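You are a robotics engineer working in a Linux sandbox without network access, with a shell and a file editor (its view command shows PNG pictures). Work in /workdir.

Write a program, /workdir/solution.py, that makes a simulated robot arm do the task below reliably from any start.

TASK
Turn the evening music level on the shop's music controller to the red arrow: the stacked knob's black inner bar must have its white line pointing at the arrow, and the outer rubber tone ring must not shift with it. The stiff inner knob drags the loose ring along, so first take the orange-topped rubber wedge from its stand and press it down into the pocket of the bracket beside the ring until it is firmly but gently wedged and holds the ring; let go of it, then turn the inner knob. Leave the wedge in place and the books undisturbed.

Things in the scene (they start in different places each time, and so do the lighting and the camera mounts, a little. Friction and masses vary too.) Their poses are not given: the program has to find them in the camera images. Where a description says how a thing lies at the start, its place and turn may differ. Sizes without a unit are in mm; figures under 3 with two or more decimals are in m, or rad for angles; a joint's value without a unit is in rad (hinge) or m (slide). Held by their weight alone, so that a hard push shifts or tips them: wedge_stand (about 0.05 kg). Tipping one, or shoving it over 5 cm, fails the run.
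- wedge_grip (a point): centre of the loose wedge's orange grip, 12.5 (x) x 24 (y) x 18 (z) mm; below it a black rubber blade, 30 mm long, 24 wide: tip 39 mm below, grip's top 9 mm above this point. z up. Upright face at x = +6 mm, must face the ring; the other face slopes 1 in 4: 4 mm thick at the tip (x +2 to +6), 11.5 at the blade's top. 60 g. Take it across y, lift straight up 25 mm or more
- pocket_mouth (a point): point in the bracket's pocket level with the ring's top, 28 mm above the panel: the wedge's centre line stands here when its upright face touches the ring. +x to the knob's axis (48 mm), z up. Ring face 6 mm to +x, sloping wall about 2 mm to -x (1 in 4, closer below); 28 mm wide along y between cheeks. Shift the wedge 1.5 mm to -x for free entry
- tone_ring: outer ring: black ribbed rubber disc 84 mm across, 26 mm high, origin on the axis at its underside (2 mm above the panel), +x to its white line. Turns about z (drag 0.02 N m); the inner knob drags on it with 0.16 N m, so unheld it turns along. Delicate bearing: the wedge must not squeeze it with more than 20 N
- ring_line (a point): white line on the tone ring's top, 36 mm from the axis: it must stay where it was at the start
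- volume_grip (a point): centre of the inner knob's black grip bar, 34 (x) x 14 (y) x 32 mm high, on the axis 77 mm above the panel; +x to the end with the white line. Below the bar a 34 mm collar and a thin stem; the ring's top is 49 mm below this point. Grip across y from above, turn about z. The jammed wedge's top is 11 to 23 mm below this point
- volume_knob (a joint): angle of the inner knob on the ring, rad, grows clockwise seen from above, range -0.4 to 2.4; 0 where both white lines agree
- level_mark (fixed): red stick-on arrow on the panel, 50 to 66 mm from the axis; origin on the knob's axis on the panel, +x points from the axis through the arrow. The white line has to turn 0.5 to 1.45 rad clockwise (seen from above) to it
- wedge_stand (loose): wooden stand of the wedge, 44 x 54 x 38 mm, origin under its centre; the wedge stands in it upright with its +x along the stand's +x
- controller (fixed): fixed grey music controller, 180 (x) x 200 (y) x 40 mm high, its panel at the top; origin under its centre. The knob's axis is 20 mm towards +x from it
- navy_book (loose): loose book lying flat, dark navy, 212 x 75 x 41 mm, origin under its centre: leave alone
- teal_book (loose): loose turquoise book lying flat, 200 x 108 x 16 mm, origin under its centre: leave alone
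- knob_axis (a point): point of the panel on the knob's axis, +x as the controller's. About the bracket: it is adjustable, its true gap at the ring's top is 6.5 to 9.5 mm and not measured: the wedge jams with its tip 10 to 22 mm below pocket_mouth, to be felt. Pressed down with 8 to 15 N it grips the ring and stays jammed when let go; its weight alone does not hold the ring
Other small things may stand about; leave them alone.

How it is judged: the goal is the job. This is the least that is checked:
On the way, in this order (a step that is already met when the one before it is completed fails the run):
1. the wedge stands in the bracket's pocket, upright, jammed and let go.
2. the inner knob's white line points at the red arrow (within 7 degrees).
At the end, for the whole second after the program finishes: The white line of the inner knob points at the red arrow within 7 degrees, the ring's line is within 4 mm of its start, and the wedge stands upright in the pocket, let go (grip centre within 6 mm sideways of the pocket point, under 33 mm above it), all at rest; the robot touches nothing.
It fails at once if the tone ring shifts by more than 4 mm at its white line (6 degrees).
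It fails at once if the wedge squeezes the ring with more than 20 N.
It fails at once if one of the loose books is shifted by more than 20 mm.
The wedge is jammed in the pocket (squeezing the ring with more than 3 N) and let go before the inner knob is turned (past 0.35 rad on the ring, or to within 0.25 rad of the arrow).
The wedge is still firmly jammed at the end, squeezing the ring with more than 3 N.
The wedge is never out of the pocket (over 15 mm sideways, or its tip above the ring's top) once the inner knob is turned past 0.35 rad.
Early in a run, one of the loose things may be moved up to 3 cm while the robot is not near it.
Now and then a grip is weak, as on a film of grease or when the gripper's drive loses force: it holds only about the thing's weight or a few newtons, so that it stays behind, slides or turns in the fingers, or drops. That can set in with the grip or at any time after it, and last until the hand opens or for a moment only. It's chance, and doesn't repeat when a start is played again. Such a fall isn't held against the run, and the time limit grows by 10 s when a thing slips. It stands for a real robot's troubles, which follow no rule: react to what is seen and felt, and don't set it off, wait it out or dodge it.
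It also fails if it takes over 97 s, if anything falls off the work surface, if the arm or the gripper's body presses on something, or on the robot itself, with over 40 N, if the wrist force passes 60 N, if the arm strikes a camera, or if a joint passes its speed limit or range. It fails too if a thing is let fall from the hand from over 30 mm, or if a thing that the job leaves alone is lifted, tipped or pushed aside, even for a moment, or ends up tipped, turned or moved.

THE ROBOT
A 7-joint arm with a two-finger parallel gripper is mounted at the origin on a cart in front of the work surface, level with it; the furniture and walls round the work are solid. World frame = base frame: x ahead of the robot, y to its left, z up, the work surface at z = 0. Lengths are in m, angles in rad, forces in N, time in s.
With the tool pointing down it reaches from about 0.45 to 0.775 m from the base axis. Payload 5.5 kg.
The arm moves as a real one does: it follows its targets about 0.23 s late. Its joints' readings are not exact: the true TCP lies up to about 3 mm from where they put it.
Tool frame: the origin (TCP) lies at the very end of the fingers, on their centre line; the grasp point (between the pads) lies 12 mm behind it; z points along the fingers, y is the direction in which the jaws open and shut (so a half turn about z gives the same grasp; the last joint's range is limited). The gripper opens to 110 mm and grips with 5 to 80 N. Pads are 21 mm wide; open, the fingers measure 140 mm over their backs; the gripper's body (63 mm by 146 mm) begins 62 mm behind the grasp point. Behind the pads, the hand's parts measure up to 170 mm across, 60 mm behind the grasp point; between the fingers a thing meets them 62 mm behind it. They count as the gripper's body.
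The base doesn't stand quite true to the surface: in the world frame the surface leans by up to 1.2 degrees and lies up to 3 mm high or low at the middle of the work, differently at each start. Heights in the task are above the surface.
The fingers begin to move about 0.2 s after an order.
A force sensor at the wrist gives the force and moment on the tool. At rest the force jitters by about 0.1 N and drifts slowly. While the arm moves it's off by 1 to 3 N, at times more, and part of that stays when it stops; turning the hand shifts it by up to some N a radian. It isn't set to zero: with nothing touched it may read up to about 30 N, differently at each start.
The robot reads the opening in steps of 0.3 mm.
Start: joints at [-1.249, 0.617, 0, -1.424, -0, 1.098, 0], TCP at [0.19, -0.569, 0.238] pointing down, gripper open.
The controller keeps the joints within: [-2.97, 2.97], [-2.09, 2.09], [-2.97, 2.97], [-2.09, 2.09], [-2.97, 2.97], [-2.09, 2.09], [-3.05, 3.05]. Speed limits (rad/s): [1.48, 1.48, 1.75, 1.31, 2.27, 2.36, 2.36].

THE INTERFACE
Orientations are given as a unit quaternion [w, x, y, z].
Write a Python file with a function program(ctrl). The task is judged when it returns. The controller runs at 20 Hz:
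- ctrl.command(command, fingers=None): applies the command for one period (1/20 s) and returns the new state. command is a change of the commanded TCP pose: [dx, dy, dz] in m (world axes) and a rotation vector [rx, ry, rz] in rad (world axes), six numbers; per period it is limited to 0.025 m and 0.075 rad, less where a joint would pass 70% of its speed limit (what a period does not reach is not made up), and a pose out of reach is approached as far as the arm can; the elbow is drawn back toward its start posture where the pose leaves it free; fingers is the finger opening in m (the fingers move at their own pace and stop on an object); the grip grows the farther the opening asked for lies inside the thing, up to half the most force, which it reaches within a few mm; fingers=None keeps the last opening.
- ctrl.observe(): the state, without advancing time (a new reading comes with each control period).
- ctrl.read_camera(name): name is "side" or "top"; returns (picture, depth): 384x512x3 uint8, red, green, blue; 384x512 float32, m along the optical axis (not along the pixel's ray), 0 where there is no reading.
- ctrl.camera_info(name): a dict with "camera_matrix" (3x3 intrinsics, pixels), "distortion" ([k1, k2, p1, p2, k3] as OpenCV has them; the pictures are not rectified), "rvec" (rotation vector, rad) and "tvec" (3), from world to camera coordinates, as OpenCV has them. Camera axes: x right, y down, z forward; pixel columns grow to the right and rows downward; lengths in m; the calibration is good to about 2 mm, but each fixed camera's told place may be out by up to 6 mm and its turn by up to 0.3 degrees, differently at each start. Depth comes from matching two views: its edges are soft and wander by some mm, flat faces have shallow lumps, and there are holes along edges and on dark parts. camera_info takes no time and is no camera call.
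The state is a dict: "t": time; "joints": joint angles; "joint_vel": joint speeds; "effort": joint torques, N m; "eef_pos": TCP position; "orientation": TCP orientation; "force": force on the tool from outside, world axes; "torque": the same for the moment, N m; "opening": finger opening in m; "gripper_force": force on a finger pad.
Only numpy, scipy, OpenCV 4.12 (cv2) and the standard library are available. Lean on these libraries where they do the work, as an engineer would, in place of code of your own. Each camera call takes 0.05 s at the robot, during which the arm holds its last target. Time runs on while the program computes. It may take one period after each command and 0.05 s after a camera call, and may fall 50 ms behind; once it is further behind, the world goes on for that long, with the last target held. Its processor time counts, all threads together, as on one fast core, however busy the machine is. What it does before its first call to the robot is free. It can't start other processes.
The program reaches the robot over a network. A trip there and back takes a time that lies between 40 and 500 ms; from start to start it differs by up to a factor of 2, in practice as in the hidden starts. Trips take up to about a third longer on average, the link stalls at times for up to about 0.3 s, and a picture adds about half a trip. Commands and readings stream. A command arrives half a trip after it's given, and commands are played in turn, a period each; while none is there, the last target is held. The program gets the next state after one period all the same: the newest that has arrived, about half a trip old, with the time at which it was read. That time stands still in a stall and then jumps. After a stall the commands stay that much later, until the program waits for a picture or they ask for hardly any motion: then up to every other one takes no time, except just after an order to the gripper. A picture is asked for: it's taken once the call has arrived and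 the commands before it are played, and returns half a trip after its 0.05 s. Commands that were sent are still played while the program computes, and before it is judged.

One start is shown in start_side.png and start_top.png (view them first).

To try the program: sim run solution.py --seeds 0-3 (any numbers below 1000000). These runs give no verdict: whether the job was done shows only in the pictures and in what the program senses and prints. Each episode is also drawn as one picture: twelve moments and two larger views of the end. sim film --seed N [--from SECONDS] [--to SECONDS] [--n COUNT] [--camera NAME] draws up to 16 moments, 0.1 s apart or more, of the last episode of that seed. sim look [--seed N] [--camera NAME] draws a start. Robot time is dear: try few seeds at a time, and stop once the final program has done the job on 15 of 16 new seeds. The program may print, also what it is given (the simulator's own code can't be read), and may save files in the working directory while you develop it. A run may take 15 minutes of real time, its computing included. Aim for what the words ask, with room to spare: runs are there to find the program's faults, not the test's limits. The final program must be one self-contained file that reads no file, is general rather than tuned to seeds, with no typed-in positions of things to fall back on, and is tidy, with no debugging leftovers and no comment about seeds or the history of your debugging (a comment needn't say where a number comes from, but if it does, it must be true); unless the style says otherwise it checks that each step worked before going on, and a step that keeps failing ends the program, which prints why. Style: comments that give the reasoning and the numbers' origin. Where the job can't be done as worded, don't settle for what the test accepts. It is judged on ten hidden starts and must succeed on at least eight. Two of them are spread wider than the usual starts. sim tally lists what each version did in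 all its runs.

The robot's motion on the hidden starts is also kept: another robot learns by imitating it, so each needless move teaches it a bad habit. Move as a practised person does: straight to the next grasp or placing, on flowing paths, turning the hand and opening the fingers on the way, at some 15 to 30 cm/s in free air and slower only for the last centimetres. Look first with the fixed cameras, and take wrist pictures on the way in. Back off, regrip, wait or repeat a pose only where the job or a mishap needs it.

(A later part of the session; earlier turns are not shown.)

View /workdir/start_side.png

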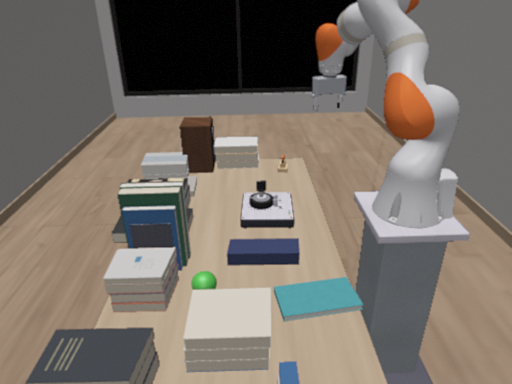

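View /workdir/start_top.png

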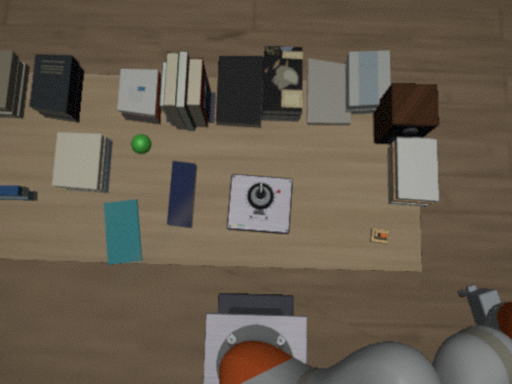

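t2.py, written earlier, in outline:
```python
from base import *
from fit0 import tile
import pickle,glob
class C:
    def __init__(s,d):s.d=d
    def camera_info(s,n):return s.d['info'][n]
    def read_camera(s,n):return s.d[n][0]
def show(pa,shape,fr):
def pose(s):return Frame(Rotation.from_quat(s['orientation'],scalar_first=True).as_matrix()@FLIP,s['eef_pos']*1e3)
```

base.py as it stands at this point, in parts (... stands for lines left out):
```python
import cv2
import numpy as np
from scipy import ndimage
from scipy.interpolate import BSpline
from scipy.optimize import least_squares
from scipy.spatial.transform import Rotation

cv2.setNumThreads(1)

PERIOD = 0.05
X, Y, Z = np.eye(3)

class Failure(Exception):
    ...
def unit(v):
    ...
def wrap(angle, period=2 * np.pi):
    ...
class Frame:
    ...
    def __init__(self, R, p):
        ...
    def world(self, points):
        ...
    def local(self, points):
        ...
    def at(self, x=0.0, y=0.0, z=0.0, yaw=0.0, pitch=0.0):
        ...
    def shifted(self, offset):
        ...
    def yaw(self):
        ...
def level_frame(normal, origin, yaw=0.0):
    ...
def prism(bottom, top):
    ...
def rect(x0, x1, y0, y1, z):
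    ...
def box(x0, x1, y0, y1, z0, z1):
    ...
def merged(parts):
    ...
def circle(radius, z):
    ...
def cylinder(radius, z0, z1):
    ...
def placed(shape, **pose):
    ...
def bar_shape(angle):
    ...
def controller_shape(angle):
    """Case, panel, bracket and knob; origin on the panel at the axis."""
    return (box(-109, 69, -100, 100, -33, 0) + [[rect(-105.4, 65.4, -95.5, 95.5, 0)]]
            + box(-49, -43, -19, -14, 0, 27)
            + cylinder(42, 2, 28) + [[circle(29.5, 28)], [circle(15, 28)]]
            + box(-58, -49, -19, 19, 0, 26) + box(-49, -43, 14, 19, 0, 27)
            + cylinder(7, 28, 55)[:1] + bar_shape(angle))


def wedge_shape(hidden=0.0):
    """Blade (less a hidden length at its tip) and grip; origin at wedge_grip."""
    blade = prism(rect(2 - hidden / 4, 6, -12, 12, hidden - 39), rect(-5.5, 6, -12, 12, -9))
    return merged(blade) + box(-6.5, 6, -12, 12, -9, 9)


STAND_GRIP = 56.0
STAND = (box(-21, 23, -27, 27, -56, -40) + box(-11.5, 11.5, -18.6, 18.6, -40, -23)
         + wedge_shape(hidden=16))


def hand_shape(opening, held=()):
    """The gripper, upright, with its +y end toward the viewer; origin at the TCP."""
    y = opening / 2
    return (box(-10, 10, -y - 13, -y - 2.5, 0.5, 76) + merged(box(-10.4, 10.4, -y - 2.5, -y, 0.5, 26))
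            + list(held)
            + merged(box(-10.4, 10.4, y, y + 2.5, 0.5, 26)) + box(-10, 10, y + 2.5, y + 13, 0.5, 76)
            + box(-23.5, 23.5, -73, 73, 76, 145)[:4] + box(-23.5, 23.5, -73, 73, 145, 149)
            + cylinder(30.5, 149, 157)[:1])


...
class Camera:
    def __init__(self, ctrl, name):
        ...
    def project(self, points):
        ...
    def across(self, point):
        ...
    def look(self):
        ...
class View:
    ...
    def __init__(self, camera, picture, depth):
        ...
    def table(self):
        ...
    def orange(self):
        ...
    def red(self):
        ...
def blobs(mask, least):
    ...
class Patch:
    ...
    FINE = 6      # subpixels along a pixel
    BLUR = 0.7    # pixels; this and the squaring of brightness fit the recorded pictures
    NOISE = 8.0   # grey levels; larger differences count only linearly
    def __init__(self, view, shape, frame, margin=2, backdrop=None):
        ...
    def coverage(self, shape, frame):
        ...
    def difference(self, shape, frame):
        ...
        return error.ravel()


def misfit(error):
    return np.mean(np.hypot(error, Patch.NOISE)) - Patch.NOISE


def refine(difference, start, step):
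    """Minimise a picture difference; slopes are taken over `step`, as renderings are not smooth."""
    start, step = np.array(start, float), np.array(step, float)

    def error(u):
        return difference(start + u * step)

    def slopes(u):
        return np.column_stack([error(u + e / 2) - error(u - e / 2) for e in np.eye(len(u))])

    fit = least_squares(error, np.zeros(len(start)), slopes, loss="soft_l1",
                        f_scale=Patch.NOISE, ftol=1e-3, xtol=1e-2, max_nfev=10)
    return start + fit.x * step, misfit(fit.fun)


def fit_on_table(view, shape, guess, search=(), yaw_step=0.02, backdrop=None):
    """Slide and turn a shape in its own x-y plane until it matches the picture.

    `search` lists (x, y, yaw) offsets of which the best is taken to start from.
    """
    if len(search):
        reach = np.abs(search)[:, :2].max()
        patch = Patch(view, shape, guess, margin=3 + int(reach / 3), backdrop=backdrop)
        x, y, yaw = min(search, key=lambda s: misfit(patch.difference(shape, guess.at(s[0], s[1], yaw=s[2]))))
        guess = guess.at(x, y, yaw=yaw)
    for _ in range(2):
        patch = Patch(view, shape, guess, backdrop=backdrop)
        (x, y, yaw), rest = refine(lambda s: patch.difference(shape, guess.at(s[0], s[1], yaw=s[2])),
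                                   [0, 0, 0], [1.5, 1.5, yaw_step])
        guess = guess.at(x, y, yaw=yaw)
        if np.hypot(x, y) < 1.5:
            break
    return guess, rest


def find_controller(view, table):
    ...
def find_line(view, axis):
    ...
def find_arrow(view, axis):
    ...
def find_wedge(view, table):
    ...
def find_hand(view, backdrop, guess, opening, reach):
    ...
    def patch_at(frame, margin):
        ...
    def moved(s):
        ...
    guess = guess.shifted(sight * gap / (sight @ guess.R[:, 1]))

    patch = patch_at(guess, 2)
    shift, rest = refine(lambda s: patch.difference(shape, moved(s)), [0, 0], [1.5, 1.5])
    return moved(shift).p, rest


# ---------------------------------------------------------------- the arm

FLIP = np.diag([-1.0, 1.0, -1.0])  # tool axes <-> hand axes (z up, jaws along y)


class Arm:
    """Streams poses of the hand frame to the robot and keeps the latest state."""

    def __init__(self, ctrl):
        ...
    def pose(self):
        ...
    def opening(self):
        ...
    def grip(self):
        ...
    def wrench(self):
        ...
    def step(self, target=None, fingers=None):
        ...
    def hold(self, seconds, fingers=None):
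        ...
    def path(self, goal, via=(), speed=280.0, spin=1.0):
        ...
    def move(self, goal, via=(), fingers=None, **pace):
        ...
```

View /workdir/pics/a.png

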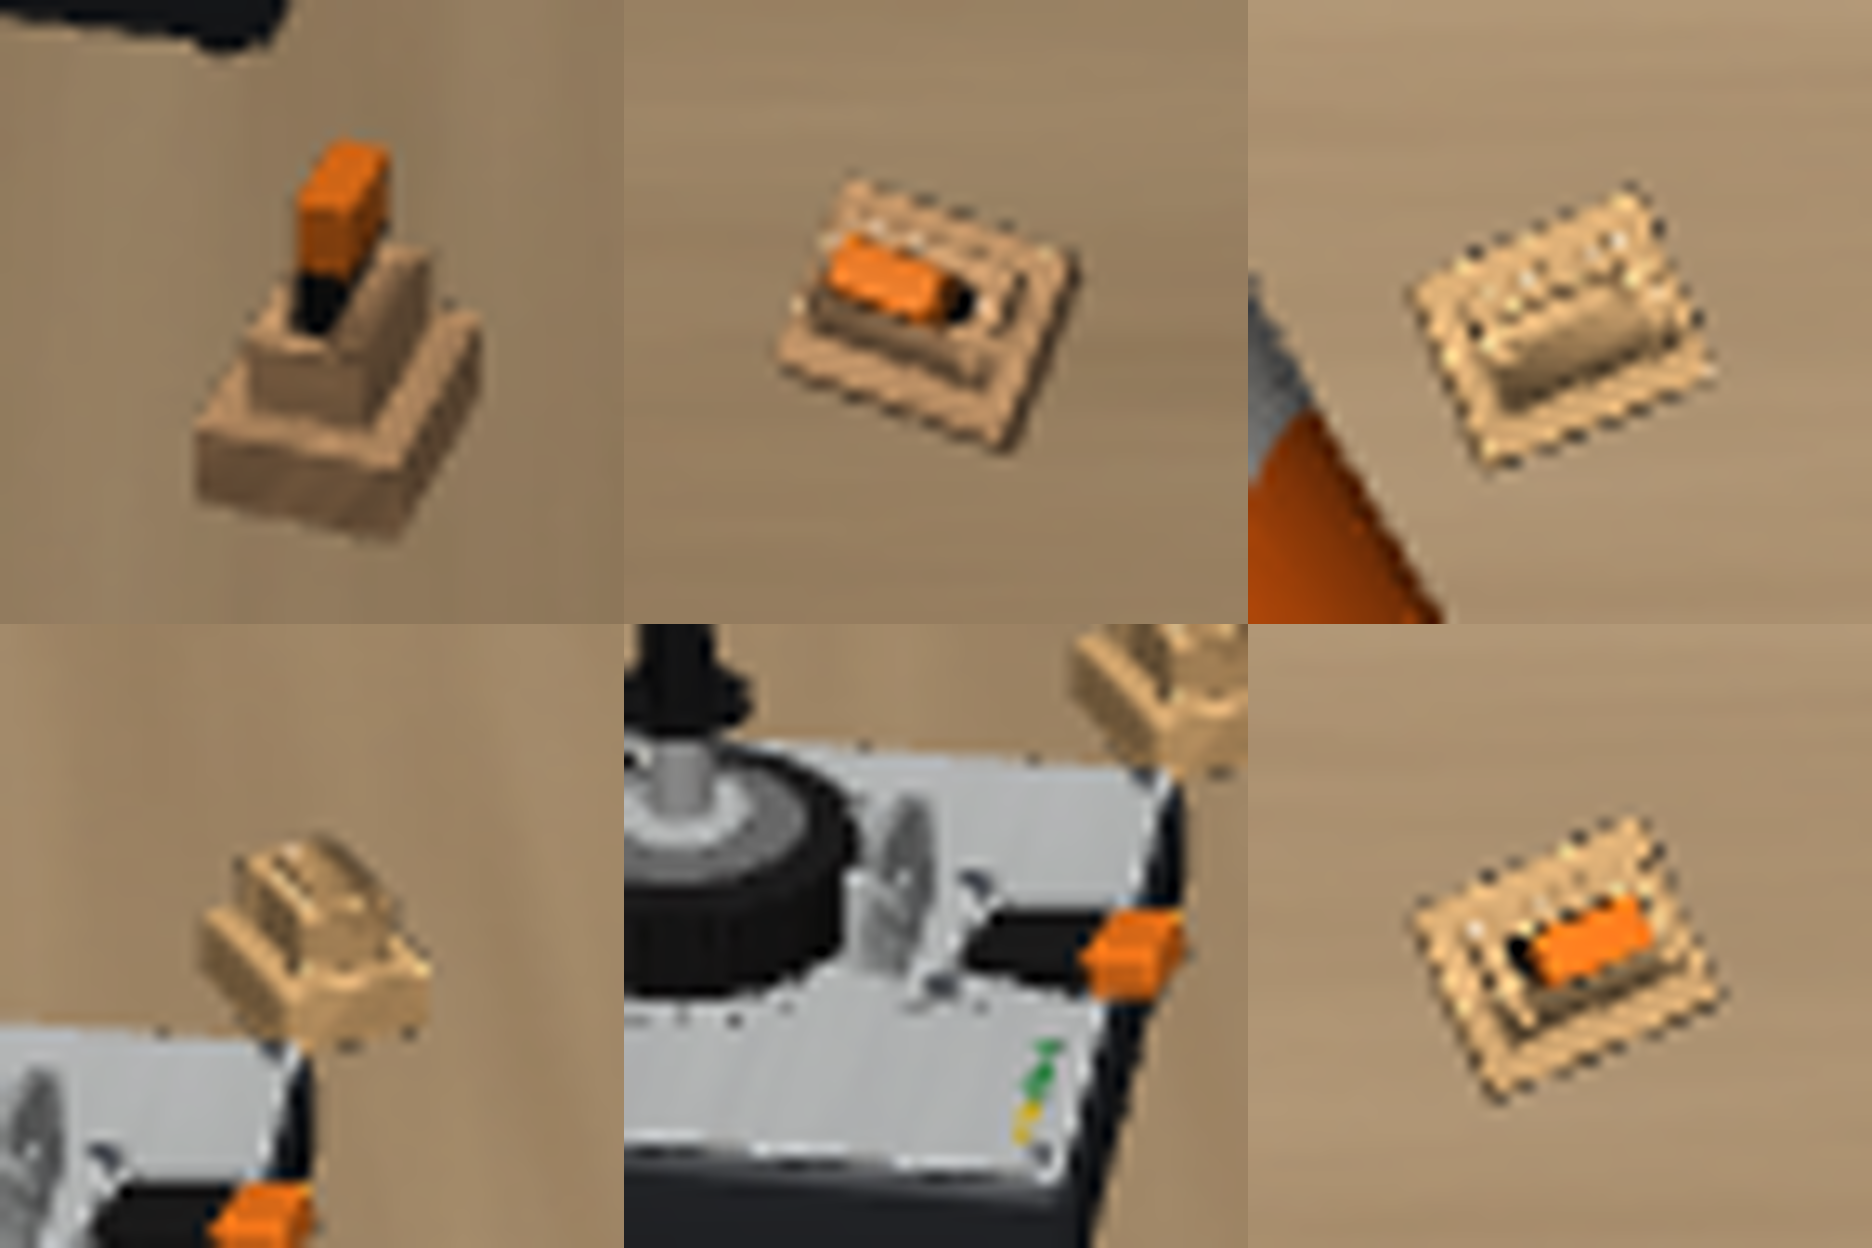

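```bash
cd /workdir; cat > t3.py <<'E'
from t2 import *
import base
def tight(difference,start,step):
    start,step=np.array(start,float),np.array(step,float);x=start
    for k in range(5):
        r=difference(x);J=np.column_stack([difference(x+e*step/2)-difference(x-e*step/2) for e in np.eye(len(x))]);w=1/np.hypot(r,8)
        H=J.T@(J*w[:,None]);x=x-step*np.clip(np.linalg.solve(H+1e-3*np.trace(H)/len(x)*np.eye(len(x)),J.T@(r*w)),-1.5,1.5)
    return x,misfit(difference(x))
def st(g):
    hb,x0,x1,uy,hu,wx,hg,pitch,hid,bx,wt,wi=g
    return placed(box(bx-22,bx+22,-27,27,0,hb)+box(x0,x1,-uy,uy,hb,hu)+box(x0,wi,-14,14,hu,wt)+placed(wedge_shape(hidden=hid),x=wx,z=hg,pitch=pitch),z=-56)
def ct(g,a):
    bx,by,z0,px,py,zb,rr,r0,cap,zt,ins=g
    return (box(-20-bx,-20+bx,-by,by,z0,zb)[:4]+prism(rect(-20-bx,-20+bx,-by,by,zb),rect(-20-px,-20+px,-py,py,0))+box(-49,-43,-19,-14,0,27)
      +cylinder(rr,r0,28)+[[circle(cap,28)],[circle(15,28)]]+box(-58,-49,-19,19,0,26)+box(-49,-43,14,19,0,27)+cylinder(7,28,55)[:1]+bar_shape(a))
O=[];K=[];ims=[]
for k in range(6):
    c=C(pickle.load(open(f'data/s{k}.pkl','rb')));top,side=Camera(c,'top'),Camera(c,'side')
    vt,vs=top.look(),side.look();Tt,Ts=vt.table(),vs.table();w=find_wedge(vt,Tt);ax,line=find_controller(vt,Tt)
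    w2,e=fit_on_table(vs,STAND,Ts.at(*Ts.local(w.p)[:2],56,w.yaw),[(x,y,0) for x in range(-9,10,3) for y in range(-15,16,5)],yaw_step=.06)
    a2,e=fit_on_table(vs,controller_shape(line),Ts.at(*Ts.local(ax.p)[:2],40,ax.yaw),[(x,y,0) for x in(-8,0,8) for y in (-14,0,14)])
    O+=[[Patch(vt,STAND,w),w],[Patch(vs,STAND,w2),w2]];K+=[[Patch(vt,controller_shape(0),ax),ax,line],[Patch(vs,controller_shape(0),a2),a2,line]]
    L=a2.local(vs.cloud);m=(abs(L[...,0]+20)<70)&(abs(L[...,1]-100)<12)&(abs(L[...,2]+17)<7);K[-1].append(vs.cloud[m])
g=np.array([16,-11.5,11.5,18.6,32,0,56,0,16,1,38,-6]);h=np.array([90,100,-34,86,96,-3,42,2,29.5,0,0.])
for it in range(8):
    g,e=tight(lambda g:np.concatenate([pa.difference(st(g),f) for pa,f in O]),g,[1.5]*7+[.05,2,1.5,1.5,1.5])
    h,e2=tight(lambda g:np.concatenate([o[0].difference(ct(g,o[2]),o[1]) for o in K]),h,[1.5]*11)
    for o in O+K:
        sh=st(g) if len(o)==2 else ct(h,o[2])
        s,_=tight(lambda s:o[0].difference(sh,o[1].at(s[0],s[1],yaw=s[2])),[0,0,0],[1.5,1.5,.06 if len(o)==2 else .02]);o[1]=o[1].at(s[0],s[1],yaw=s[2])
    print(g,e,h,e2)
for k in range(6):
    a=K[2*k][1].local(O[2*k][1].p);b=K[2*k+1][1].local(O[2*k+1][1].p)
    print(b-a,K[2*k+1][1].yaw-K[2*k][1].yaw,O[2*k+1][1].yaw-O[2*k][1].yaw,K[2*k+1][1].local(K[2*k+1][3])[:,1].mean()-100,len(K[2*k+1][3]))
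cv2.imwrite('pics/a.png',tile([show(o[0],ct(h,o[2]),o[1]) for o in K[1:8:2]],1))
E
OMP_NUM_THREADS=1 python3 t3.py
```

View /workdir/pics/a.png

```text
[ 16.46 -11.35  12.93  19.27  34.73  -0.09  56.02  -0.01  16.06   1.09  40.24  -4.12] 2.7063090331166 [ 88.98  99.68 -32.99  85.74  95.51  -0.58  42.01   3.46  29.74   0.     0.  ] 2.836907084573964
[ 16.76 -11.42  13.3   19.28  35.09  -0.19  56.02  -0.03  16.13   1.16  41.43  -4.03] 2.593491057437241 [ 88.95  99.69 -33.08  85.73  95.5   -0.51  42.     3.43  29.74   0.     0.  ] 2.8174089862343514
[ 16.89 -11.45  13.42  19.24  35.24  -0.16  56.16  -0.03  16.24   1.18  42.58  -2.67] 2.5797885364352844 [ 88.94  99.7  -33.14  85.72  95.5   -0.53  42.     3.38  29.73   0.     0.  ] 2.815331483782515
[ 17.02 -11.51  13.55  19.15  35.43  -0.13  56.26  -0.04  16.26   1.16  43.87   1.75] 2.557361668950149 [ 88.93  99.71 -33.17  85.72  95.5   -0.51  42.     3.34  29.73   0.     0.  ] 2.8168476073911144
[ 17.09 -11.55  13.6   19.21  35.57  -0.16  56.23  -0.04  16.5    1.23  43.84   6.12] 2.5305119996625116 [ 88.93  99.69 -33.22  85.73  95.5   -0.5   42.     3.32  29.73   0.     0.  ] 2.8206801275121745
[ 17.17 -11.54  13.64  19.26  35.67  -0.12  56.22  -0.04  16.56   1.21  42.2    6.26] 2.5106116077381895 [ 88.93  99.69 -33.25  85.73  95.49  -0.52  42.     3.29  29.73   0.     0.  ] 2.8138884766239247
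[ 17.27 -11.57  13.64  19.25  35.61  -0.13  56.3   -0.04  16.57   1.22  42.08   6.72] 2.5059089504781955 [ 88.93  99.7  -33.27  85.72  95.49  -0.52  42.     3.27  29.73   0.     0.  ] 2.8140546931065185
[ 17.31 -11.5   13.6   19.24  35.65  -0.14  56.38  -0.04  16.51   1.2   42.16   6.89] 2.490759398936625 [ 88.93  99.71 -33.28  85.73  95.5   -0.52  42.     3.25  29.73   0.     0.  ] 2.8120431367155927
[-0.24 -3.57  0.  ] 0.003995188620089379 0.020272232303099824 -0.5887430145359929 146
[-1.8  -2.07 -0.  ] -0.0013099545040126115 -0.023905482890722737 -0.47831384188120296 144
[ 1.21 -5.74  0.  ] -0.0015119460214375324 -0.018939909411166522 -1.100894175926726 150
[-0.79 -2.47  0.  ] 0.0011070042251989376 0.028408468911961075 -1.010322837306731 126
[ 1.05 -1.31 -0.  ] 0.010219485356168956 0.03722348716214052 1.1459993657778256 134
[ 0.41 -4.11  0.  ] 0.005130157093436727 -0.00012537662875927724 -0.010139369520487662 139
```

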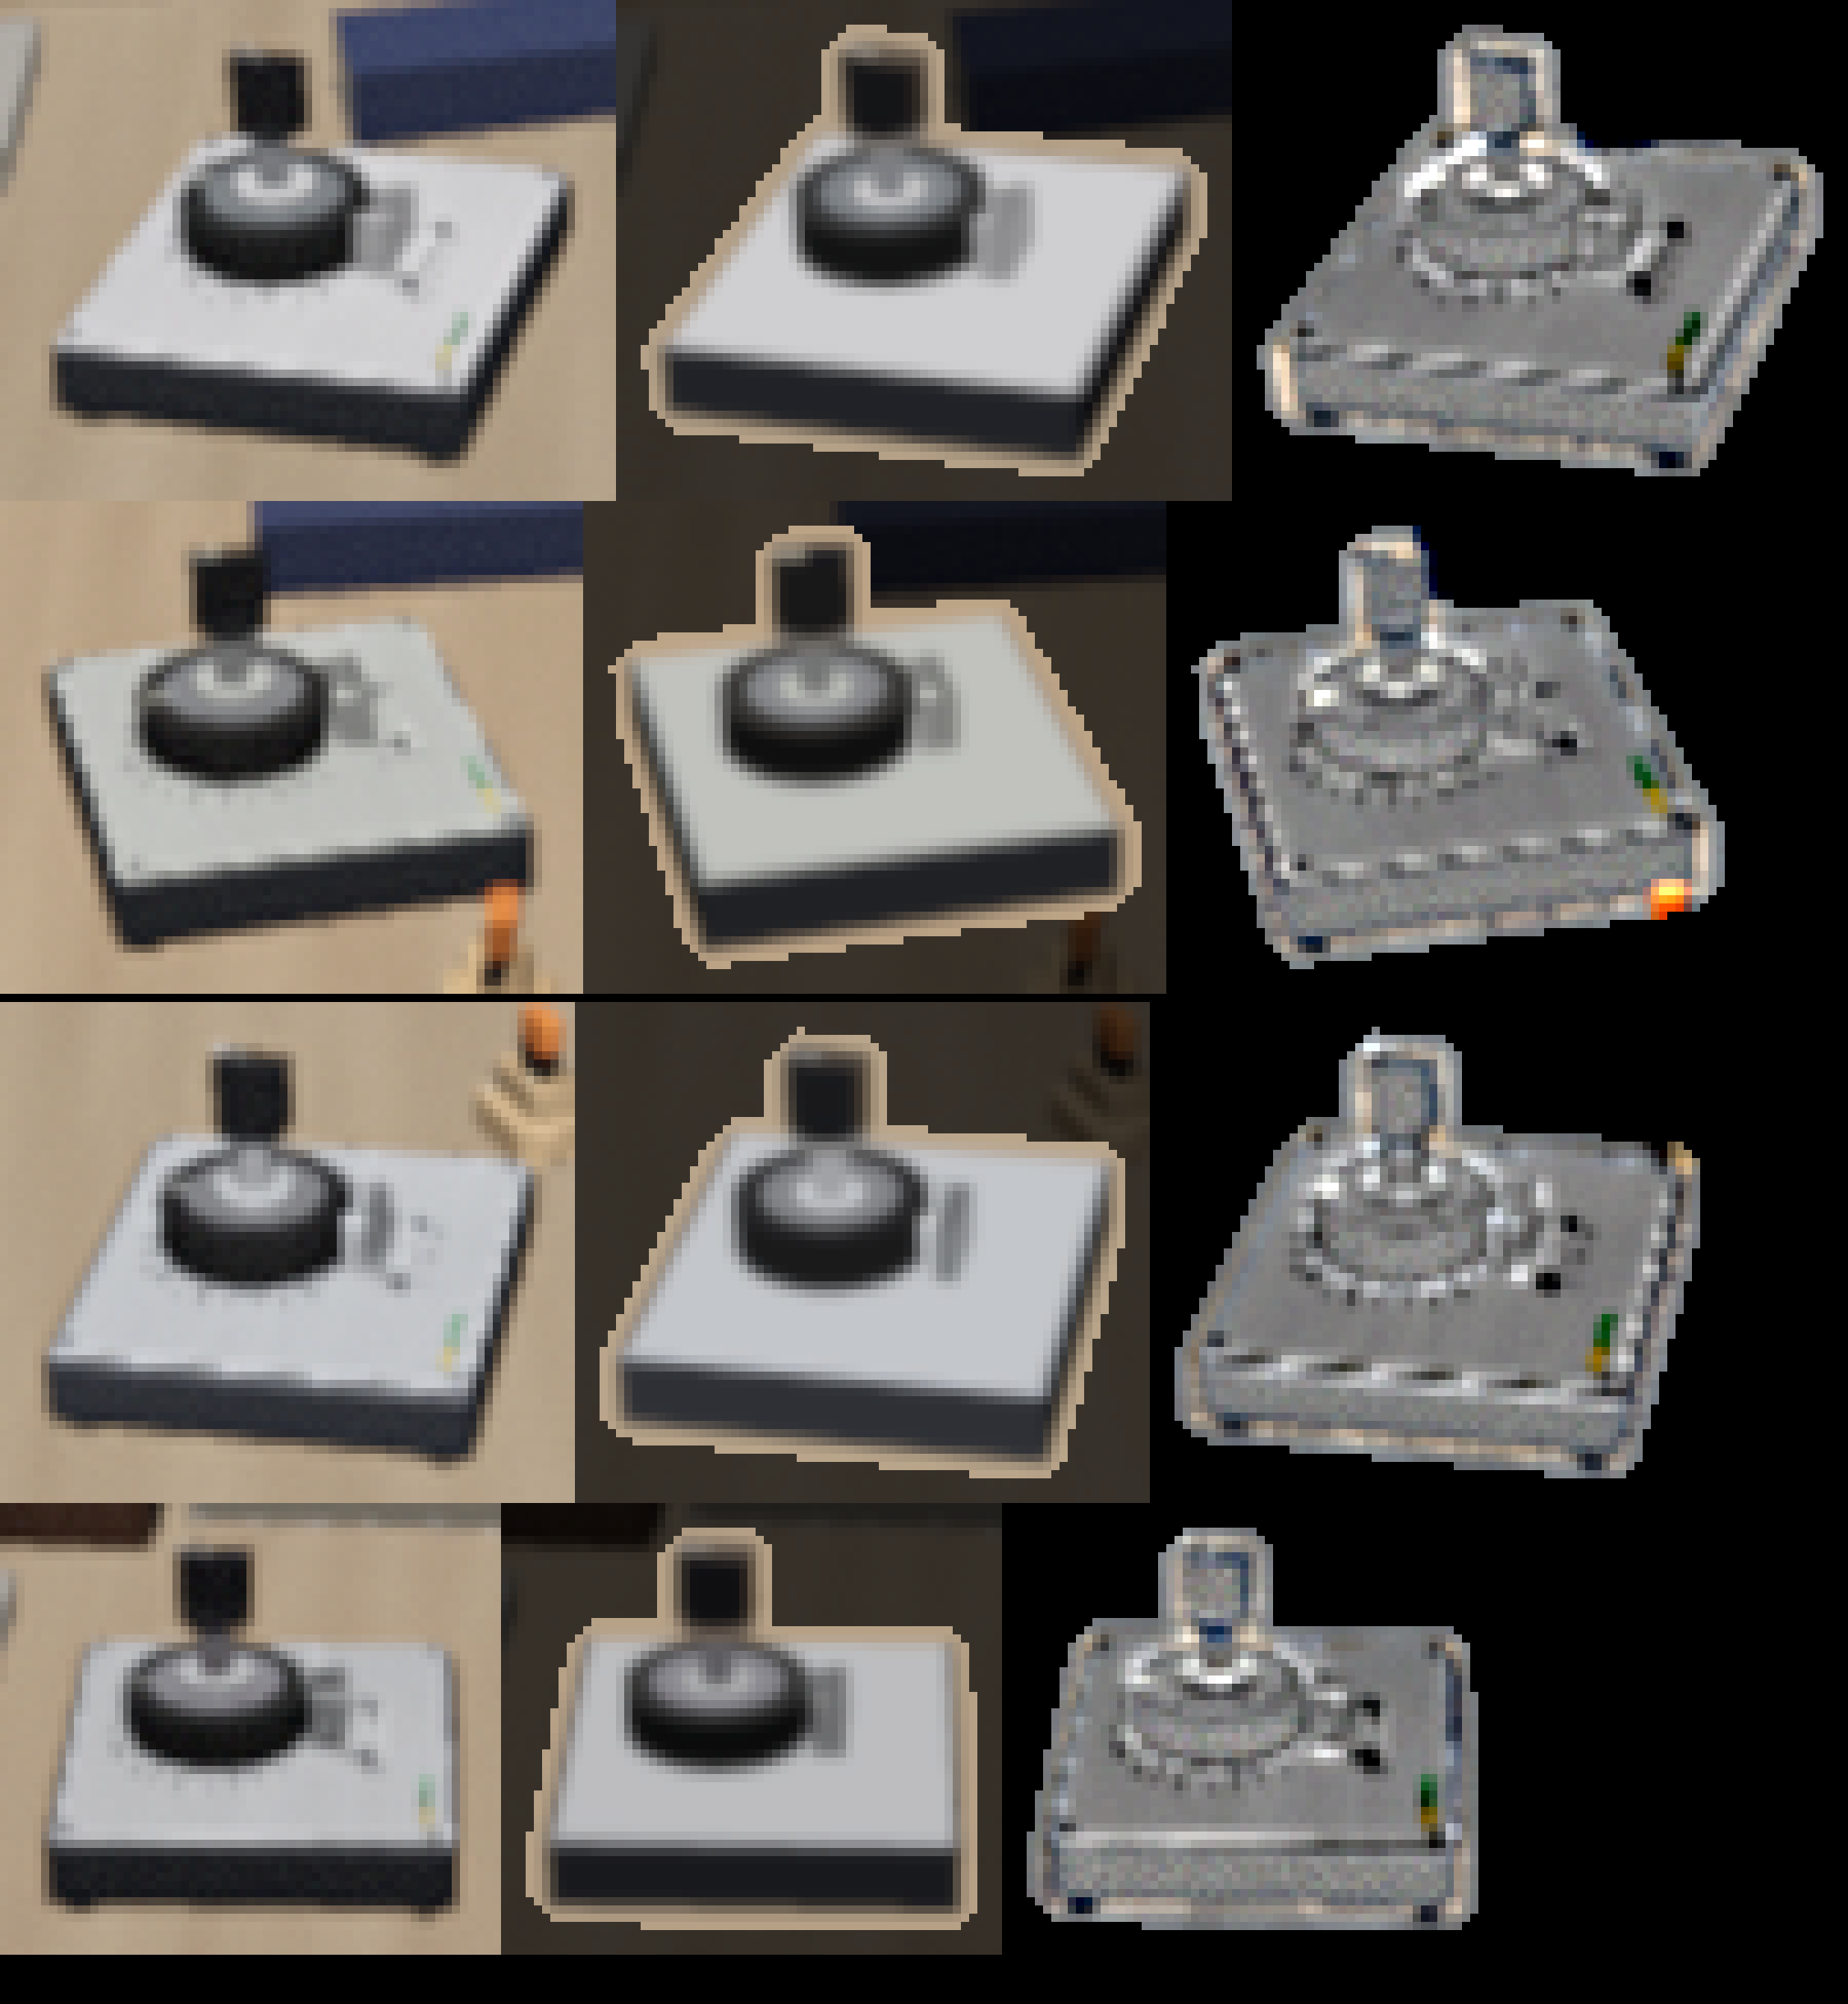

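```bash
cd /workdir; python3 - <<'E'
s=open('base.py').read()
def rep(a,b):
    global s
    assert a in s,a
    s=s.replace(a,b)
rep("from scipy.optimize import least_squares\n","")
rep('''    return (box(-109, 69, -100, 100, -33, 0) + [[rect(-105.4, 65.4, -95.5, 95.5, 0)]]
''','''    case = rect(-109, 69, -99.7, 99.7, -0.5)
    return (prism(case - [0, 0, 32.8], case)[:4] + prism(case, rect(-105.7, 65.7, -95.5, 95.5, 0))
''')
rep("cylinder(42, 2, 28) + [[circle(29.5, 28)]","cylinder(42, 3.2, 28) + [[circle(29.7, 28)]")
a=s.index("STAND_GRIP =");b=s.index("def hand_shape")
s=s[:a]+'''STAND_GRIP = 58.0   # height of wedge_grip in the stand
STAND_LEAN = -0.04  # the wedge leans back a little in its slot
STAND = (box(-20.7, 23.3, -27, 27, -STAND_GRIP, -39) + box(-11.4, 13.7, -19.2, 19.2, -39, -20.7)
         + placed(wedge_shape(hidden=18), pitch=STAND_LEAN))


'''+s[b:]
a=s.index("def refine");b=s.index("def fit_on_table")
s=s[:a]+'''def refine(difference, start, step, spread=np.inf):
    """Minimise a picture difference by reweighted Gauss-Newton steps.

    Renderings change in small jumps, on which a line search stalls, so slopes
    are taken over `step`. `spread` is how far from `start` the values are expected.
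    """
    start, step = np.array(start, float), np.array(step, float)
    stiffness = np.diag(0.1 + 100 * (step / spread) ** 2)
    u = np.zeros(len(start))
    for _ in range(5):
        error = difference(start + u * step)
        slopes = np.column_stack([difference(start + (u + e / 2) * step) - difference(start + (u - e / 2) * step)
                                  for e in np.eye(len(u))])
        weighted = slopes.T / np.hypot(error, Patch.NOISE)
        change = np.linalg.solve(weighted @ slopes + stiffness, weighted @ error + stiffness @ u)
        u -= np.clip(change, -1.5, 1.5)
        if abs(change).max() < 0.1:
            break
    return start + u * step, misfit(error)


'''+s[b:]
rep("def fit_on_table(view, shape, guess, search=(), yaw_step=0.02, backdrop=None):","def fit_on_table(view, shape, guess, search=(), yaw_step=0.02):")
rep(", backdrop=backdrop)",")")
rep('''# ---------------------------------------------------------------- the arm
''','''def find_blade(view, backdrop, hand, opening, guess):
    """The held wedge's frame within the hand, from the blade that shows below the fingers.

    The jaws fix its y, yaw and roll. Returns None if no blade is there.
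    """
    def wedge(s):  # x and z of the tip's front edge, and the pitch
        return Frame(np.eye(3), [s[0], 0, s[1]]).at(yaw=guess.yaw, pitch=s[2]).at(*-TIP)

    def difference(s):
        held = [[wedge(s).world(face) for face in part] for part in wedge_shape()]
        return patch.difference(hand_shape(opening, held), hand)

    patch = Patch(view, wedge_shape(), hand.at(*guess.p), 5, backdrop)
    x, _, z = guess.world(TIP)
    start = min(([x + a, z + b, STAND_LEAN - a / 60] for a in (-6, -3, 0, 3, 6) for b in (-8, -4, 0, 4)),
                key=lambda s: misfit(difference(s)))
    best, rest = refine(difference, start, [1.5, 2, 0.06], spread=[6, 4, 0.04])
    empty = misfit(patch.difference(hand_shape(opening), hand))
    return wedge(best) if rest < empty - 0.2 else None


class Survey:
    """Reconciles what the two cameras and the arm say about where things are.

    Each of the three has its own small, smooth error: a camera is shifted and
    turned, the arm's readings are shifted and slightly warped. These errors and
    the things' places are solved for together, by linear least squares.
    """

    def __init__(self, cameras):
        self.eyes = {camera.name: camera.frame.p for camera in cameras}
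        self.sightings = []

    def error_map(self, observer, point):
        """Maps the 24 unknown errors, each of unit variance, to the observer's error at a point."""
        block = np.zeros((3, 24))
        if observer == "arm":  # up to 3 mm, changing by a few mm over a metre
            block[:, :12] = np.hstack([1.3 * np.eye(3), np.kron(np.eye(3), 0.002 * (point - 550 * X))])
        else:  # up to 6 mm and 0.3 degrees
            start = 12 + 6 * list(self.eyes).index(observer)
            turn = np.cross(np.eye(3), point - self.eyes[observer]).T
            block[:, start:start + 6] = np.hstack([3.5 * np.eye(3), 0.0025 * turn])
        return block

    def add(self, observer, thing, point, *directions):
        """The observer puts the thing at the point, known along each (direction, sigma)."""
        self.sightings += [(observer, thing, point, d, sigma) for d, sigma in directions]

    def solve(self):
        first = {}
        for _, thing, point, _, _ in self.sightings:
            first.setdefault(thing, point)
        column = {thing: 24 + 3 * i for i, thing in enumerate(first)}
        prior = np.diag([1.0] * 24 + [0.01] * 3 * len(first))
        rows, values = np.zeros((len(self.sightings), len(prior))), []
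        for row, (observer, thing, point, d, sigma) in zip(rows, self.sightings):
            row[:24] = d @ self.error_map(observer, point) / sigma
            row[column[thing]:column[thing] + 3] = d / sigma
            values.append(d @ (point - first[thing]) / sigma)
        u = np.linalg.lstsq(np.vstack([rows, prior]), np.r_[values, np.zeros(len(prior))], rcond=None)[0]
        return u[:24], {thing: first[thing] + u[c:c + 3] for thing, c in column.items()}

    def where(self, thing, observer):
        errors, places = self.solve()
        return places[thing] + self.error_map(observer, places[thing]) @ errors

    def convert(self, frame, source, observer):
        """A frame as the source gives it -> as the observer would."""
        change = self.error_map(observer, frame.p) - self.error_map(source, frame.p)
        return frame.shifted(change @ self.solve()[0])


# ---------------------------------------------------------------- the arm
''')
rep("def wedge_shape(","TIP = np.array([6.0, 0.0, -39.0])  # the tip's edge on the upright face, from wedge_grip\n\n\ndef wedge_shape(")
open('base.py','w').write(s)
E
cat > job.py <<'E'


# ---------------------------------------------------------------- the job

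WEDGE_WIDTH, BAR_WIDTH = 24.0, 14.0
GRIP_RATE = 32.0     # N of grip for each mm that the jaws are asked inside a thing (measured)
HOLD_HEIGHT = 4.0    # wedge_grip above the fingertips: they stay 13 mm clear of the bracket
ENTRY_GAP = 1.7      # between blade and ring on entering; the pocket leaves 2.5 to 5.5
PRESS = 11.5         # N, the middle of the 8 to 15 N that jam the wedge
LIGHT = 7.0
AIM = [0, 0]


class Job:
    def __init__(self, ctrl):
        self.top, self.side = Camera(ctrl, "top"), Camera(ctrl, "side")
        self.arm = Arm(ctrl)
        self.survey = Survey([self.top, self.side])

    def note(self, text):
        print(f"{self.arm.state['t']:5.1f} s  {text}")

    def look_around(self):
        self.backdrop = self.side.look()
        view = self.top.look()
        table, self.side_table = view.table(), self.backdrop.table()
        axis, self.line = find_controller(view, table)
        self.arrow = find_arrow(view, axis)
        wedge = find_wedge(view, table)
        if wedge is None:
            raise Failure("the wedge is not to be seen")
        normal = unit(table.R[:, 2] + self.side_table.R[:, 2])
        self.axis_R, self.wedge_R = (level_frame(normal, f.p, f.yaw).R for f in (axis, wedge))
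        self.wedge = "wedge"
        self.survey.add("top", "axis", axis.p, (X, 0.3), (Y, 0.3), (Z, 0.5))
        self.survey.add("top", self.wedge, wedge.p, (X, 0.5), (Y, 0.5), (Z, 0.7))
        guess = self.side_table.at(*self.side_table.local(axis.p)[:2], 40, axis.yaw)
        search = [(x, y, 0) for x in (-10, 0, 10) for y in (-15, 0, 15)]
        seen, _ = fit_on_table(self.backdrop, controller_shape(self.line), guess, search)
        self.add_side_sighting("axis", seen.p, 0.4, 0.5, (Z, 0.4))
        for i, spot in enumerate([(-150, 0, 0), (0, -300, 0), (0, 300, 0)]):
            for name, plane in (("top", table), ("side", self.side_table)):
                point = plane.world(plane.local(axis.p + spot) * [1, 1, 0])
                self.survey.add(name, f"table {i}", point, (Z, 0.8))

    def add_side_sighting(self, thing, point, sideways_sigma, up_sigma, *more):
        sideways, up = self.side.across(point)
        self.survey.add("side", thing, point, (sideways, sideways_sigma), (up, up_sigma), *more)

    def axis(self, observer="arm"):
        return Frame(self.axis_R, self.survey.where("axis", observer))

    def mouth(self, observer="arm"):
        return self.axis(observer).at(-48, 0, 28)

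    def look_at_hand(self, reach):
        arm = self.arm
        arm.hold(0.35)
        view = self.side.look()
        arm.state = arm.ctrl.observe()
        reading = arm.pose
        guess = self.survey.convert(reading, "arm", "side")
        seen, rest = find_hand(view, self.backdrop, guess, arm.opening, reach)
        name, body = f"hand {arm.state['t']}", reading.R @ [0, 0, 80]
        self.survey.add("arm", name, reading.p + body, (X, 0.2), (Y, 0.2), (Z, 0.2))
        self.add_side_sighting(name, seen + body, 0.5, 0.6, (reading.R[:, 1], 1.3))
        self.note(f"hand {seen - reading.p} vs guess {seen - guess.p} misfit {rest:.1f}")
        return view, Frame(reading.R, seen)

    def recheck_stand(self, view):
        expected = Frame(self.wedge_R, self.survey.where(self.wedge, "side"))
        patch = Patch(view, STAND, expected, margin=1)
        change = misfit((patch.picture - self.backdrop.picture[patch.window])[patch.mask])
        table = self.side_table
        guess = table.at(*table.local(expected.p)[:2], STAND_GRIP, expected.yaw)
        if change < 1.5:
            seen, rest = fit_on_table(view, STAND, guess, yaw_step=0.06)
            self.note(f"stand change {change:.2f} {seen.p - expected.p} {rest:.1f}")
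            if np.linalg.norm(seen.p - expected.p) < 5:
                self.add_side_sighting(self.wedge, seen.p, 0.7, 0.8, (Z, 0.6))
            return
        near = view.orange() & (np.linalg.norm(view.cloud - expected.p, axis=2) < 70)
        if near.sum() < 8:
            raise Failure("the wedge is no longer near its stand")
        ray, eye = self.side.rays[near].mean(0) @ table.R, table.local(self.side.frame.p)
        guess = table.at(*(eye + ray * (STAND_GRIP - eye[2]) / ray[2])[:2], STAND_GRIP, expected.yaw)
        search = [(0, y, a) for y in (-5, 0, 5) for a in (-0.5, -0.25, 0, 0.25, 0.5)]
        seen, rest = fit_on_table(view, STAND, guess, search, yaw_step=0.06)
        self.note(f"stand MOVED {change:.2f} {seen.p - expected.p} {seen.yaw - expected.yaw:.2f} {rest:.1f}")
        self.wedge += "'"
        self.wedge_R = level_frame(self.wedge_R[:, 2], seen.p, seen.yaw).R
        self.add_side_sighting(self.wedge, seen.p, 0.7, 0.8, (Z, 0.6))

    def close_on(self, width, start):
        """Close steadily; returns how far to +y of the hand the thing stood, from the first touch."""
        arm, log = self.arm, []
        orders = [*np.arange(start, width - 2, -0.9), *[width - 2] * 24]
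        for order in orders:
            arm.step(fingers=order)
            log.append((arm.opening, arm.grip, arm.wrench[3:] @ arm.target.R[:, 0]))
            if arm.grip > 20 and abs(arm.opening - width) < 0.7:
                break
        opening, grip, moment = np.array(log).T
        touch = np.argmax(grip > 0.02)
        if touch < 3:
            return None
        side = np.sign(moment[touch:touch + 2].mean() - moment[touch - 3:touch].mean())
        return side * max(opening[touch - 1:touch + 1].mean() - width - 0.5, 0) / 2

    def take_wedge(self):
        arm = self.arm
        wedge = Frame(self.wedge_R, self.survey.where(self.wedge, "arm"))
        hover = wedge.at(z=46)
        here = arm.target.p
        bearings = np.linspace(np.arctan2(here[1], here[0]), np.arctan2(hover.p[1], hover.p[0]), 5)
        radii = np.linspace(np.hypot(*here[:2]), np.hypot(*hover.p[:2]), 5)
        via = [(r * np.cos(a), r * np.sin(a), z) for r, a, z in zip(radii, bearings, np.linspace(here[2], 190, 5))]
        arm.ctrl.tag='go'
        arm.move(hover, via[1:-1] + [hover.world([0, 0, 70])], fingers=46)
        view, _ = self.look_at_hand(reach=16)
        self.recheck_stand(view)
        arm.ctrl.tag='down'
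        grasp = Frame(self.wedge_R, self.survey.where(self.wedge, "arm")).at(z=-HOLD_HEIGHT)
        arm.move(grasp, [grasp.world([0, 0, 42]), grasp.world([0, 0, 25])], fingers=38, speed=100)
        arm.ctrl.tag='grasp'
        offset = self.close_on(WEDGE_WIDTH, 35)
        self.note(f"grasp offset {offset} opening {arm.opening:.1f} grip {arm.grip:.1f}")
        before = self.axis().p
        if offset is not None:
            self.survey.add("arm", self.wedge, grasp.world([0, offset, HOLD_HEIGHT]), (grasp.R[:, 1], 0.5))
        self.note(f"axis change {self.axis().p - before}")
        hover = self.mouth().at(-ENTRY_GAP, 0, 20 + 39 - HOLD_HEIGHT)
        arm.ctrl.tag='carry'
        arm.move(hover, [grasp.world([0, 0, 30]), grasp.world([0, 0, 85]), hover.world([-5, 0, 20])])

    def insert(self):
        arm = self.arm
        view, seen = self.look_at_hand(reach=4)
        nominal = Frame(np.eye(3), [0, 0, HOLD_HEIGHT]).at(pitch=STAND_LEAN)
        held = find_blade(view, self.backdrop, seen, arm.opening, nominal)
        tip, reading = held.world(TIP), arm.pose
        self.note(f"held {held.p} tip {tip} pitch {-np.arcsin(held.R[2, 0]):.3f}")
        name = f"tip {arm.state['t']}"
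        self.add_side_sighting(name, seen.world(tip), 0.5, 1.0)
        self.survey.add("arm", name, reading.world(nominal.world(TIP)), *zip(reading.R.T, (2.0, 0.2, 1.2)))
        tip = reading.local(self.survey.where(name, "arm"))
        self.note(f"tip {tip}")
        mouth = self.mouth()
        R = mouth.R @ held.R.T
        entry = Frame(R, mouth.world([6 - ENTRY_GAP + AIM[0], AIM[1], 0]) - R @ tip)
        arm.ctrl.notes.update(mouth=entry.p, R=mouth.R)
        base = Frame(mouth.R, entry.p)
        arm.ctrl.tag='near'
        arm.move(Frame(R, base.world([0, 0, 3])), [base.world([0, 0, 10])], fingers=WEDGE_WIDTH - LIGHT / GRIP_RATE, speed=50)
        arm.hold(0.5)
        tare = arm.hold(0.2)
        arm.ctrl.tag='in'
        spot = base.local(arm.target.p)
        touch = None
        for i in range(400):
            force = (arm.wrench - tare)[:3] @ mouth.R
            at = base.local(arm.pose.p)
            if force[2] > 3 and touch is None:
                touch = at[2]
            if force[2] > PRESS - 1 or at[2] < -25 or (touch is not None and at[2] < touch - 4):
                break
            lead = min(1.5, (PRESS - force[2]) / 8)
            spot[2] = min(spot[2], max(spot[2] - 0.25, at[2] - lead))
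            if abs(force[0]) > 1:
                spot[0] += 0.3 * (at[0] + force[0] / 25 - spot[0])
            arm.step(Frame(R, base.world(spot)))
        arm.ctrl.tag='hold'
        arm.hold(0.8)
        self.note(f"end {base.local(arm.pose.p)} touch {touch} force {(arm.wrench - tare)[:3] @ mouth.R}")
        if at[2] > -8:
            arm.move(arm.target.at(z=10));arm.hold(.8)
            raise Failure("miss")
        arm.ctrl.tag='relax'
        arm.hold(0.35, fingers=42)

    def turn_knob(self):
        arm = self.arm
        grasp = self.axis().at(z=71, yaw=self.line)
        arm.ctrl.tag='toknob'
        arm.move(grasp, [arm.target.world([0, 0, 22])], speed=120)
        self.side.look()
        tare = arm.hold(0.1)
        arm.ctrl.tag='knob'
        offset = self.close_on(BAR_WIDTH, 24)
        self.note(f"bar offset {offset} opening {arm.opening:.1f} grip {arm.grip:.1f}")
        arm.ctrl.tag='turn'
        spot = np.zeros(3)
        goal = self.axis().at(z=71, yaw=self.arrow)
        for pose in [*arm.path(goal, spin=0.8), *[goal] * 30]:
            force = (arm.wrench - tare)[:3] @ grasp.R
            spot[:2] += 0.3 * (grasp.local(arm.pose.p) + force / 25 - spot)[:2]
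            arm.step(Frame(pose.R, grasp.world(spot)))
        self.note(f"AXIS ERROR {self.axis().local(arm.pose.p)} opening {arm.opening:.1f}")
        arm.ctrl.tag='out'
        arm.hold(0.35, fingers=36)
        arm.move(arm.target.at(z=55), speed=150)
        self.side.look()
E
cat > devmain.py <<'E'
def program(c):
    np.set_printoptions(precision=2,suppress=True,linewidth=160)
    c=Rec(c);j=Job(c)
    try:
        j.look_around();j.take_wedge();j.insert();j.turn_knob()
        c.tag='aside';a=j.arm;a.move(Frame(a.target.R,[500,-300 ,250]),speed=400);a.hold(.3);j.top.look()
    except Failure as e: print(e)
    finally: print(c.save())
E
(cat base.py job.py devlog.py; echo "TAG='e3'"; cat devmain.py) > e3.py; sim run e3.py --seeds 0-2
```

```text
seed 0: ran (29.96 s, 0.5 s of it while the program computed)
  peaks (forces smoothed over 0.04 s; joint_speed as a share of its limit): {'wrist_N': 10.84, 'joint_speed': 0.33}
  printed:
      5.8 s  hand [ 0.65 -0.28 -8.07] vs guess [ 2.33 -2.57 -4.23] misfit 1.1
      5.8 s  stand change 0.17 [-1.43 -1.52  0.06] 2.3
      7.9 s  grasp offset -1.580499999999999 opening 23.6 grip 28.0
      7.9 s  axis change [-0.06 -1.33 -0.4 ]
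     10.5 s  hand [ 0.08  2.72 -7.4 ] vs guess [-0.74  1.2   0.04] misfit 0.9
     10.5 s  held [-1.29  0.    4.79] tip [  7.44   0.   -33.69] pitch -0.070
     10.5 s  tip [  7.34  -0.01 -34.31]
     18.6 s  end [  0.98   0.05 -12.74] touch -12.061097265320035 force [-1.04 -0.45 11.37]
     21.3 s  bar offset 1.0204999999999984 opening 14.2 grip 39.3
     24.5 s  AXIS ERROR [ 0.33  1.29 70.99] opening 14.2
    /workdir/data/e3_5653.5.pkl
seed 1: ran (35.68 s, 0.5 s of it while the program computed)
  peaks (forces smoothed over 0.04 s; joint_speed as a share of its limit): {'wrist_N': 10.3, 'joint_speed': 0.38}
  printed:
      5.6 s  hand [ 0.76 -2.45  0.01] vs guess [-0.66  0.91 -1.47] misfit 1.5
      5.6 s  stand change 0.24 [-0.29 -0.35 -0.2 ] 5.3
      7.7 s  grasp offset 0.815999999999999 opening 23.6 grip 40.0
      7.7 s  axis change [0.04 0.67 0.19]
     10.1 s  hand [-0.66 -3.85 -0.33] vs guess [-1.49 -0.93 -0.58] misfit 1.7
     10.1 s  held [0.85 0.   7.82] tip [  8.32   0.   -30.92] pitch -0.038
     10.1 s  tip [  7.65  -0.03 -33.04]
     24.8 s  end [  1.89   0.01 -17.85] touch -16.422101047304498 force [-1.88  0.82 10.68]
     27.5 s  bar offset 1.2289999999999992 opening 14.5 grip 38.0
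     30.3 s  AXIS ERROR [ 0.48  1.15 70.99] opening 14.5
    /workdir/data/e3_5330.3.pkl
seed 2: ran (27.27 s, 0.54 s of it while the program computed)
  peaks (forces smoothed over 0.04 s; joint_speed as a share of its limit): {'wrist_N': 11.93, 'joint_speed': 0.45}
  printed:
      4.0 s  hand [  7.96  -5.9  -12.2 ] vs guess [ 6.14 -6.9  -3.13] misfit 1.8
      4.0 s  stand change 0.27 [ 0.08 -0.75 -0.22] 3.6
      6.1 s  grasp offset -1.9974999999999987 opening 23.6 grip 30.1
      6.1 s  axis change [ 0.03 -1.7  -0.5 ]
      8.4 s  hand [  7.04  -4.21 -11.03] vs guess [-0.43 -1.06 -0.56] misfit 1.9
      8.4 s  held [0.4  0.   5.76] tip [  8.3   0.  -32.9] pitch -0.049
      8.4 s  tip [  8.08  -0.01 -33.78]
     16.5 s  end [  1.35   0.03 -15.37] touch -14.62679097826456 force [-1.12  0.02 12.1 ]
     19.1 s  bar offset -0.6034999999999995 opening 13.9 grip 39.9
     22.2 s  AXIS ERROR [-0.5 -1.4 71. ] opening 13.9
    /workdir/data/e3_5488.7.pkl
seed 0 drawn, picture: /workdir/pics/film_13_0.png
seed 1 drawn, picture: /workdir/pics/film_13_1.png
seed 2 drawn, picture: /workdir/pics/film_13_2.png
3 run
```

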